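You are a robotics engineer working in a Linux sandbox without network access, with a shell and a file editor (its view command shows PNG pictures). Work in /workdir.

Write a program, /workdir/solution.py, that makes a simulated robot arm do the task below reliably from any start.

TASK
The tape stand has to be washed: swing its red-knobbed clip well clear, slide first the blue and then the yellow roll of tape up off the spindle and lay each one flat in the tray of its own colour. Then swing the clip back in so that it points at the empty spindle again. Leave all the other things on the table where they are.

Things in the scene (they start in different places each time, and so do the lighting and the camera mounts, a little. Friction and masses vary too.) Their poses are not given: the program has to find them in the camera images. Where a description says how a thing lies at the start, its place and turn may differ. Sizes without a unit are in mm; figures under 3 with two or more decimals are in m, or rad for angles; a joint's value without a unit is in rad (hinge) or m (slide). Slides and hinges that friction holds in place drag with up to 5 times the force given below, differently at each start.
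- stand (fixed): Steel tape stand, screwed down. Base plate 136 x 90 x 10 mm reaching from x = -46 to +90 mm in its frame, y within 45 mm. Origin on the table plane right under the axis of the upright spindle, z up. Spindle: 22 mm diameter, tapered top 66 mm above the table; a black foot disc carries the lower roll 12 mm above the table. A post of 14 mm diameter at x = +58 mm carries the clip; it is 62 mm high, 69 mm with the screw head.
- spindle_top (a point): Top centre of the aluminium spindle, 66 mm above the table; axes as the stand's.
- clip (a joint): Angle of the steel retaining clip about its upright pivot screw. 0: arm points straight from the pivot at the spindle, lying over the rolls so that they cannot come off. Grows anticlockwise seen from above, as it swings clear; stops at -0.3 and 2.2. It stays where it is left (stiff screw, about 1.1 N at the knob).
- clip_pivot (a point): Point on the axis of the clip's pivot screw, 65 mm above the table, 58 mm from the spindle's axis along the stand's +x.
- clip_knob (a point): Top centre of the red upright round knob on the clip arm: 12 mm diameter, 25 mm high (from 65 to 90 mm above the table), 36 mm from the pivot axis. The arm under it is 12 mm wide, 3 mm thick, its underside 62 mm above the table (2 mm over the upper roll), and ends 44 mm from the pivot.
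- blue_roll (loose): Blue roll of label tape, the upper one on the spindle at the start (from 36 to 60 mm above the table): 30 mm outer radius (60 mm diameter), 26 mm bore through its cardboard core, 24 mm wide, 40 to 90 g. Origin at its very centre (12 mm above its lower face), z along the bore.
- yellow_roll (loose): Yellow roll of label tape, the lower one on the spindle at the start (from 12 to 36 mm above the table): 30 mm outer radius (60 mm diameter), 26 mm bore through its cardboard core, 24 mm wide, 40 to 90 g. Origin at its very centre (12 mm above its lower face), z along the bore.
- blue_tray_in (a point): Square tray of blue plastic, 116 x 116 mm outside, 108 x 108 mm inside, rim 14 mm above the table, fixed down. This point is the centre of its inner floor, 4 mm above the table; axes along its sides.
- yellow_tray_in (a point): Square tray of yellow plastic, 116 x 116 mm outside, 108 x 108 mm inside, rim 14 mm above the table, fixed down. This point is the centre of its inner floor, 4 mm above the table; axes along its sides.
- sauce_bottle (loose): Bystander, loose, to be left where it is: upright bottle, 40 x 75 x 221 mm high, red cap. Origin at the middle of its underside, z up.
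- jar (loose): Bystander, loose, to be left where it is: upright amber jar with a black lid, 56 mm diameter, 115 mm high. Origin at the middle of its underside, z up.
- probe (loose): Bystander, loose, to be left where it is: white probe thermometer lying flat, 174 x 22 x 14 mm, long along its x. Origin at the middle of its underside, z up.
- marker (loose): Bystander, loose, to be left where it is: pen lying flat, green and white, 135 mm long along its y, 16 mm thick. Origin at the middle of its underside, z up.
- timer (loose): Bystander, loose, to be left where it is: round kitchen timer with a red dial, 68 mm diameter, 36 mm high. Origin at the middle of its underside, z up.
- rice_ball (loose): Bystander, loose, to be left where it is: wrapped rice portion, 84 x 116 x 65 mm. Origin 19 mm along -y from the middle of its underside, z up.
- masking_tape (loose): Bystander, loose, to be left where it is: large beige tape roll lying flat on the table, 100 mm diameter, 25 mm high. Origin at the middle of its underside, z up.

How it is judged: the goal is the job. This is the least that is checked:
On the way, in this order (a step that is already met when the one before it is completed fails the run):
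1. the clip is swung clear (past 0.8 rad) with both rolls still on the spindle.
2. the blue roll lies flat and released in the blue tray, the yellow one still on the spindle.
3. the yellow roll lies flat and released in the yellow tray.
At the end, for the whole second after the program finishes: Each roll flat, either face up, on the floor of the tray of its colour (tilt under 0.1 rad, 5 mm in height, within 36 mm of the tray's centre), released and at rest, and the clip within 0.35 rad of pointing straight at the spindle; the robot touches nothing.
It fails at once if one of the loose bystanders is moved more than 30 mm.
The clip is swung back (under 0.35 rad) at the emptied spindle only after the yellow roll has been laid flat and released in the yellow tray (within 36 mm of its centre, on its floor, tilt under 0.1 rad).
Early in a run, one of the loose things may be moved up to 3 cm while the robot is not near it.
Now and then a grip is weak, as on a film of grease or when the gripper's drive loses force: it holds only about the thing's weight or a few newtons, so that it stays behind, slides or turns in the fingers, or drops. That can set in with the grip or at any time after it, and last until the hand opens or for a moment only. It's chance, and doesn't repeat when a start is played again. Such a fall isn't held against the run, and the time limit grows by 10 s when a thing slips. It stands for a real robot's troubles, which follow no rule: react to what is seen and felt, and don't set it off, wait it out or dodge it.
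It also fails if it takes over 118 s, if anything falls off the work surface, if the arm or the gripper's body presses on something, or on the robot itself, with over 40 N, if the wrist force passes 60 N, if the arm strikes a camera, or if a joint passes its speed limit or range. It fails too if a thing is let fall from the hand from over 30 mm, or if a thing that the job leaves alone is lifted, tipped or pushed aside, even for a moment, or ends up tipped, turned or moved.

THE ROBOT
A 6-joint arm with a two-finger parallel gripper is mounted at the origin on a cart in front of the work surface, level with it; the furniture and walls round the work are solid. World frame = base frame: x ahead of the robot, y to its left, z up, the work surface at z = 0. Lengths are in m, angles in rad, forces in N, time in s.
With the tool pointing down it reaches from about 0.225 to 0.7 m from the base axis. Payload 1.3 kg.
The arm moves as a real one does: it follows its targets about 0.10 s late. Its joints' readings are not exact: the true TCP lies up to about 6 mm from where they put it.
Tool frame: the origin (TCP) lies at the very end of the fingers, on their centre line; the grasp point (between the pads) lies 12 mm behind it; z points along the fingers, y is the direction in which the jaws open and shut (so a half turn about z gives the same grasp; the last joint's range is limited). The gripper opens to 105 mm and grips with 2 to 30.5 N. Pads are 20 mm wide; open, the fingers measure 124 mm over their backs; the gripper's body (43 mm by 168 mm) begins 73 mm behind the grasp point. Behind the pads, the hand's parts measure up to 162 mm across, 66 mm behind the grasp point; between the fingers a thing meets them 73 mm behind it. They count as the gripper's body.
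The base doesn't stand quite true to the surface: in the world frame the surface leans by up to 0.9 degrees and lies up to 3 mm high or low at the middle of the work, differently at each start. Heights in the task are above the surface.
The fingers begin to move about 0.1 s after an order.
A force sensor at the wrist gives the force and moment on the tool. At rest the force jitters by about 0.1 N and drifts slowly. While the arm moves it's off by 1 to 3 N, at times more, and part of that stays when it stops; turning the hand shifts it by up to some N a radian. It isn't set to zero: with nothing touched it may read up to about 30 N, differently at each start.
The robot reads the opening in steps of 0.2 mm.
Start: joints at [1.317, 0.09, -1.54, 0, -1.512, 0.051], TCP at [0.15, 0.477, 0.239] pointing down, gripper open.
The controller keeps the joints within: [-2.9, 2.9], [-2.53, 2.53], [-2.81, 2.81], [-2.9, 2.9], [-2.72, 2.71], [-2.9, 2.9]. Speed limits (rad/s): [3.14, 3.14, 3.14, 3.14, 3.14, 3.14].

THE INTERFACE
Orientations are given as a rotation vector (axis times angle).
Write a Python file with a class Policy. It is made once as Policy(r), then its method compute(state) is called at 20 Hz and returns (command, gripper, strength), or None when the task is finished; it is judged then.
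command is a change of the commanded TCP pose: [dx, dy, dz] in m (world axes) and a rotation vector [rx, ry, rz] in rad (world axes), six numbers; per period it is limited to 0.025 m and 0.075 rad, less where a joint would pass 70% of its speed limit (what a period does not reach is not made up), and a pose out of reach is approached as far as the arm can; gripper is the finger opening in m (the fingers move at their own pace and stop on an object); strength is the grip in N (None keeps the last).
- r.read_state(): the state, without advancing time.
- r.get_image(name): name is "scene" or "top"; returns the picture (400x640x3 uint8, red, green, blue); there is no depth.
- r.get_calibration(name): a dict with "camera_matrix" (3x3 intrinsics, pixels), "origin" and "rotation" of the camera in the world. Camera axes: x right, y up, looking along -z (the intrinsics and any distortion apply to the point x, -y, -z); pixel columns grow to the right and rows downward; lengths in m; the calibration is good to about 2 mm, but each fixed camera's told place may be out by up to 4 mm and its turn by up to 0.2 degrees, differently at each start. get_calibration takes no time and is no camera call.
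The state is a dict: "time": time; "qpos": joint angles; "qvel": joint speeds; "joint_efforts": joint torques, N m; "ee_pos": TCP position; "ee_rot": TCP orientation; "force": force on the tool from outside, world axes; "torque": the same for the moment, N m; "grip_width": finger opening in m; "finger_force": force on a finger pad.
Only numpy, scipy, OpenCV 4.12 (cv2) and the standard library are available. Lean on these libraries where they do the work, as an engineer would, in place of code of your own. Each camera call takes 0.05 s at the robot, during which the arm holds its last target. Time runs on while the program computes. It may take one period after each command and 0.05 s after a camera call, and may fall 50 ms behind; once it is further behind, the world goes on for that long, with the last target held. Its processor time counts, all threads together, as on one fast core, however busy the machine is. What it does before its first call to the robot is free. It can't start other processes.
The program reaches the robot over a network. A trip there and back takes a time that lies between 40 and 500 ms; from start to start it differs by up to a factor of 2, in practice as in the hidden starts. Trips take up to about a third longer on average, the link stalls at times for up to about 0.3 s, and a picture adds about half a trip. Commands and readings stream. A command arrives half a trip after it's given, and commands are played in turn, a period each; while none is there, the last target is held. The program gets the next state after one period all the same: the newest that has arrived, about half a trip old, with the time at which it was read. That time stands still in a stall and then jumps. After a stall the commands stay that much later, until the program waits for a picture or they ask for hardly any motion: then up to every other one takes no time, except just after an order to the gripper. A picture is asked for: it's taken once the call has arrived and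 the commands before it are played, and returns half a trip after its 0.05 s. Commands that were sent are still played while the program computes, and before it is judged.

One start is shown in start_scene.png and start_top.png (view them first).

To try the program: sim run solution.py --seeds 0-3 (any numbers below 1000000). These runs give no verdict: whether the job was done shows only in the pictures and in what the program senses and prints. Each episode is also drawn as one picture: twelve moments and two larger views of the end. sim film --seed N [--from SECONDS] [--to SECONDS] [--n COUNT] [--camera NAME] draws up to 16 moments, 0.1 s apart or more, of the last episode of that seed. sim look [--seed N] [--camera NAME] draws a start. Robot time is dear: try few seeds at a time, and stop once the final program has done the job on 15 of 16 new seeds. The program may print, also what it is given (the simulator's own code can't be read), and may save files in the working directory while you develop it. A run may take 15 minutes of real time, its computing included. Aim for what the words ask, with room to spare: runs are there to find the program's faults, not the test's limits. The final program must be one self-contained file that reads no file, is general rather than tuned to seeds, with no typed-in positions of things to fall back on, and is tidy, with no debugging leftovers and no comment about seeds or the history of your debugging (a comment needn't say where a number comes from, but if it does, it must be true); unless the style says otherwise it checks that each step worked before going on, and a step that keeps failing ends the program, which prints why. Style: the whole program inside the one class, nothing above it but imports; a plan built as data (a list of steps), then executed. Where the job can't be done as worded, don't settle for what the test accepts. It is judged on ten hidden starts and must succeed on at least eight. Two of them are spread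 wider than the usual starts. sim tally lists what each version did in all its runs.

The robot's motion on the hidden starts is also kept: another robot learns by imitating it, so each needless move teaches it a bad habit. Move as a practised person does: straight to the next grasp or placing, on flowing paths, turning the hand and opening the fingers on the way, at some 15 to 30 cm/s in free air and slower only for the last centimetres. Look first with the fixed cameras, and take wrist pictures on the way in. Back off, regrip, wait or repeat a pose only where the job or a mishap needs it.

View /workdir/start_scene.png

View /workdir/start_top.png

```bash
cd /workdir; ls -la; sim --help; sim run --help; sim look --help; sim film --help; nproc; python3 -V
```

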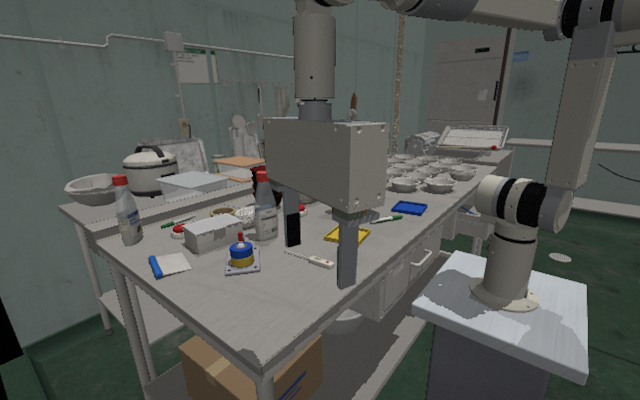

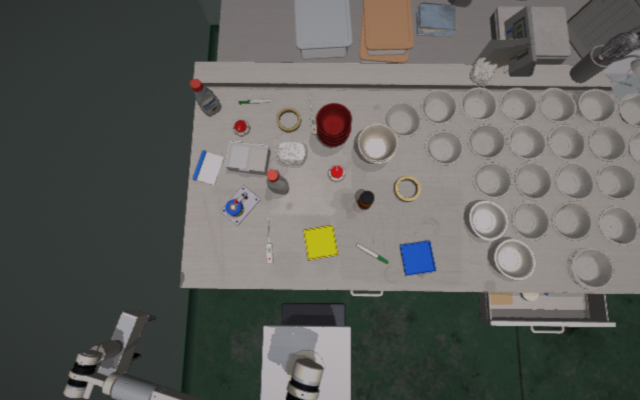

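```text
total 652
drwxr-xr-x  3 agent agent   4096 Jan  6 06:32 .
drwxr-xr-x 23 root  root    4096 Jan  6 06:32 ..
drwxr-xr-x  2 agent agent   4096 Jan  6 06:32 pics
-rw-r--r--  1 agent agent 360341 Jan  1  1970 start_scene.png
-rw-r--r--  1 agent agent 293254 Jan  1  1970 start_top.png
usage: sim [-h] {run,look,film,tally} ...

positional arguments:
  {run,look,film,tally}

options:
  -h, --help            show this help message and exit
usage: sim run [-h] [--seeds SEEDS] [--film] program

positional arguments:
  program

options:
  -h, --help     show this help message and exit
  --seeds SEEDS
  --film
usage: sim look [-h] [--seed SEED] [--camera CAMERA]

options:
  -h, --help       show this help message and exit
  --seed SEED
  --camera CAMERA
usage: sim film [-h] [--seed SEED] [--from START] [--to STOP] [--n N]
                [--camera CAMERA]

options:
  -h, --help       show this help message and exit
  --seed SEED
  --from START
  --to STOP
  --n N
  --camera CAMERA
4
Python 3.13.15
```

```bash
cd /workdir; for s in 0 1 2 3 4 5; do sim look --seed $s; done; ls -la pics; python3 -c "import matplotlib" ; python3 -c "import mujoco"; pip list 2>/dev/null
```

```text
picture: /workdir/pics/look_1.png
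picture: /workdir/pics/look_2.png
picture: /workdir/pics/look_3.png
picture: /workdir/pics/look_4.png
picture: /workdir/pics/look_5.png
picture: /workdir/pics/look_6.png
total 2108
drwxr-xr-x 2 agent agent   4096 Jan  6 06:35 .
drwxr-xr-x 3 agent agent   4096 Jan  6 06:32 ..
-rw-r--r-- 1 agent agent 348307 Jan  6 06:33 look_1.png
-rw-r--r-- 1 agent agent 351666 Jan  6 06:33 look_2.png
-rw-r--r-- 1 agent agent 363412 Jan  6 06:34 look_3.png
-rw-r--r-- 1 agent agent 355477 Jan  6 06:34 look_4.png
-rw-r--r-- 1 agent agent 359361 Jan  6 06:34 look_5.png
-rw-r--r-- 1 agent agent 364168 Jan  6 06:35 look_6.png
Traceback (most recent call last):
  File "<string>", line 1, in <module>
    import matplotlib
ModuleNotFoundError: No module named 'matplotlib'
```

```bash
cd /workdir; mkdir -p data; cat > cap.py <<'E'
import numpy as np, cv2, pickle, os, time
class Policy:
    def __init__(s,r):
        s.r=r
        d={'state':r.read_state()}
        for n in('top','scene'):
            d[n]=r.get_image(n); d[n+'_cal']=r.get_calibration(n)
            print(n,r.read_state()['time'])
        d['top2']=r.get_image('top')
        k=len(os.listdir('/workdir/data'))
        pickle.dump(d,open('/workdir/data/s%d_%d.pkl'%(k,int(time.time()*1000)%100000),'wb'))
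        print(k,d['state'],d['top_cal'],d['scene_cal'])
    def compute(s,st): return None
E
time sim run cap.py --seeds 0-3; ls data pics
```

```text
seed 0: ran (2.29 s)
  peaks (forces smoothed over 0.04 s; joint_speed as a share of its limit): {'wrist_N': 0.02, 'joint_speed': 0.0}
  printed:
    top 0.2333
    scene 0.5667
    3 {'time': 0.0, 'qpos': array([ 1.31749648e+00,  9.09450356e-02, -1.54187566e+00,  1.19668174e-04,
           -1.51149971e+00,  5.04883240e-02]), 'qvel': array([ 0.00089556, -0.00081712, -0.00191454, -0.00072076, -0.00235188,
           -0.0001237 ]), 'joint_efforts': array([-5.63987861e-03, -9.24624975e+00,  8.24934939e+00, -3.49105097e-01,
           -2.24030666e-03,  4.48107028e-03]), 'ee_pos': array([0.14936456, 0.47646641, 0.23720337]), 'ee_rot': array([ 2.53068283,  1.8587607 , -0.0034377 ]), 'force': array([  4.29670849,   8.16170159, -13.66468931]), 'torque': array([ 0.20289724, -0.25590996, -0.0885607 ]), 'finger_force': 0.0, 'grip_width': 0.10508999999999999} {'camera_matrix': array([[371.4602982 ,   0.        , 323.0520924 ],
           [  0.        , 371.4602982 , 198.30371014],
           [  0.        ,   0.        ,   1.        ]]), 'origin': array([ 0.35460488, -0.05489545,  1.42178663]), 'rotation': array([ 0.15735851, -0.1476949 , -1.56198135])} {'camera_matrix': array([[307.59138663,   0.        , 319.17182713],
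           [  0.        , 307.59138663, 202.88526843],
           [  0.        ,   0.        ,   1.        ]]), 'origin': array([-0.06161591,  0.69119505,  0.40475819]), 'rotation': array([ 0.56908113, -1.48330924, -2.06342986])}
seed 1: ran (2.43 s)
  peaks (forces smoothed over 0.04 s; joint_speed as a share of its limit): {'wrist_N': 0.02, 'joint_speed': 0.0}
  printed:
    top 0.25
    scene 0.625
    2 {'time': 0.0, 'qpos': array([ 1.31751025e+00,  9.09408306e-02, -1.54188647e+00,  1.18934145e-04,
           -1.51150282e+00,  5.05026614e-02]), 'qvel': array([-0.00054503,  0.0004816 , -0.00112426, -0.00010159,  0.00356057,
            0.00157246]), 'joint_efforts': array([-1.05776455e-01, -1.16594504e+01,  8.27447443e+00, -3.60206585e-01,
            2.61107402e-02,  1.04632168e-02]), 'ee_pos': array([0.14935711, 0.47646422, 0.23720043]), 'ee_rot': array([ 2.53067788,  1.85875605, -0.00344875]), 'force': array([ 1.18873205, -7.84964291, -3.5254827 ]), 'torque': array([-0.08350285,  0.03017781, -0.08825877]), 'finger_force': 0.0, 'grip_width': 0.10508999999999999} {'camera_matrix': array([[371.4602982 ,   0.        , 323.0520924 ],
           [  0.        , 371.4602982 , 198.30371014],
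           [  0.        ,   0.        ,   1.        ]]), 'origin': array([ 0.37409147, -0.05330688,  1.41892908]), 'rotation': array([ 0.1192012 , -0.13024014, -1.58577519])} {'camera_matrix': array([[307.59138663,   0.        , 319.17182713],
           [  0.        , 307.59138663, 202.88526843],
           [  0.        ,   0.        ,   1.        ]]), 'origin': array([-0.04139854,  0.71267916,  0.40752726]), 'rotation': array([ 0.54862093, -1.46213295, -2.0212147 ])}
seed 2: ran (2.54 s)
  peaks (forces smoothed over 0.04 s; joint_speed as a share of its limit): {'wrist_N': 0.01, 'joint_speed': 0.0}
  printed:
    top 0.3
    scene 0.7083
    1 {'time': 0.0, 'qpos': array([ 1.31750783e+00,  9.09513834e-02, -1.54187930e+00,  1.18184977e-04,
           -1.51150317e+00,  5.05067556e-02]), 'qvel': array([-0.0009409 , -0.00097923,  0.00147566,  0.00037387,  0.00254815,
           -0.00229542]), 'joint_efforts': array([ 1.88427721e-02, -9.29815755e+00,  8.24428180e+00, -3.46196237e-01,
           -4.84917643e-03, -8.04241131e-03]), 'ee_pos': array([0.14935904, 0.47646603, 0.23719855]), 'ee_rot': array([ 2.53068151,  1.85874612, -0.00345254]), 'force': array([ -0.32211718,  -2.93459178, -11.74499109]), 'torque': array([ 0.0951081 ,  0.16322185, -0.04271433]), 'finger_force': 0.0, 'grip_width': 0.10508999999999999} {'camera_matrix': array([[371.4602982 ,   0.        , 323.0520924 ],
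           [  0.        , 371.4602982 , 198.30371014],
           [  0.        ,   0.        ,   1.        ]]), 'origin': array([ 0.33719783, -0.07604682,  1.44130067]), 'rotation': array([ 0.1630776 , -0.13879967, -1.59578113])} {'camera_matrix': array([[307.59138663,   0.        , 319.17182713],
           [  0.        , 307.59138663, 202.88526843],
           [  0.        ,   0.        ,   1.        ]]), 'origin': array([-0.06682237,  0.68838266,  0.41163335]), 'rotation': array([ 0.55282236, -1.4632903 , -2.03802595])}
seed 3: ran (2.53 s)
  peaks (forces smoothed over 0.04 s; joint_speed as a share of its limit): {'wrist_N': 0.01, 'joint_speed': 0.0}
  printed:
    top 0.275
    scene 0.6667
    0 {'time': 0.0, 'qpos': array([ 1.31749284e+00,  9.09516218e-02, -1.53981789e+00,  1.11780216e-04,
           -1.51149194e+00,  5.05000551e-02]), 'qvel': array([-0.00109587,  0.00133445,  0.00088774,  0.00107798,  0.00027091,
           -0.00122521]), 'joint_efforts': array([ 1.30613934e-01, -9.29129070e+00,  1.01742959e+01, -3.15817334e-01,
            6.90488243e-03, -1.64069716e-03]), 'ee_pos': array([0.1495305 , 0.47709126, 0.23816578]), 'ee_rot': array([ 2.53174165e+00,  1.85950959e+00, -9.24880421e-04]), 'force': array([3.87330229, 0.0376169 , 0.46561144]), 'torque': array([ 0.00020652, -0.05058369, -0.02525848]), 'finger_force': 0.0, 'grip_width': 0.10508999999999999} {'camera_matrix': array([[371.4602982 ,   0.        , 323.0520924 ],
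           [  0.        , 371.4602982 , 198.30371014],
           [  0.        ,   0.        ,   1.        ]]), 'origin': array([ 0.33511987, -0.06778692,  1.43173246]), 'rotation': array([ 0.15859984, -0.1442127 , -1.57871503])} {'camera_matrix': array([[307.59138663,   0.        , 319.17182713],
           [  0.        , 307.59138663, 202.88526843],
           [  0.        ,   0.        ,   1.        ]]), 'origin': array([-0.06287125,  0.70211114,  0.40128843]), 'rotation': array([ 0.55425992, -1.4825326 , -2.00680181])}
4 run
data:
s0_55482.pkl
s1_55634.pkl
s2_56547.pkl
s3_57055.pkl

pics:
look_1.png
look_2.png
look_3.png
look_4.png
look_5.png
look_6.png

real	0m41.120s
user	0m0.037s
sys	0m0.113s
```

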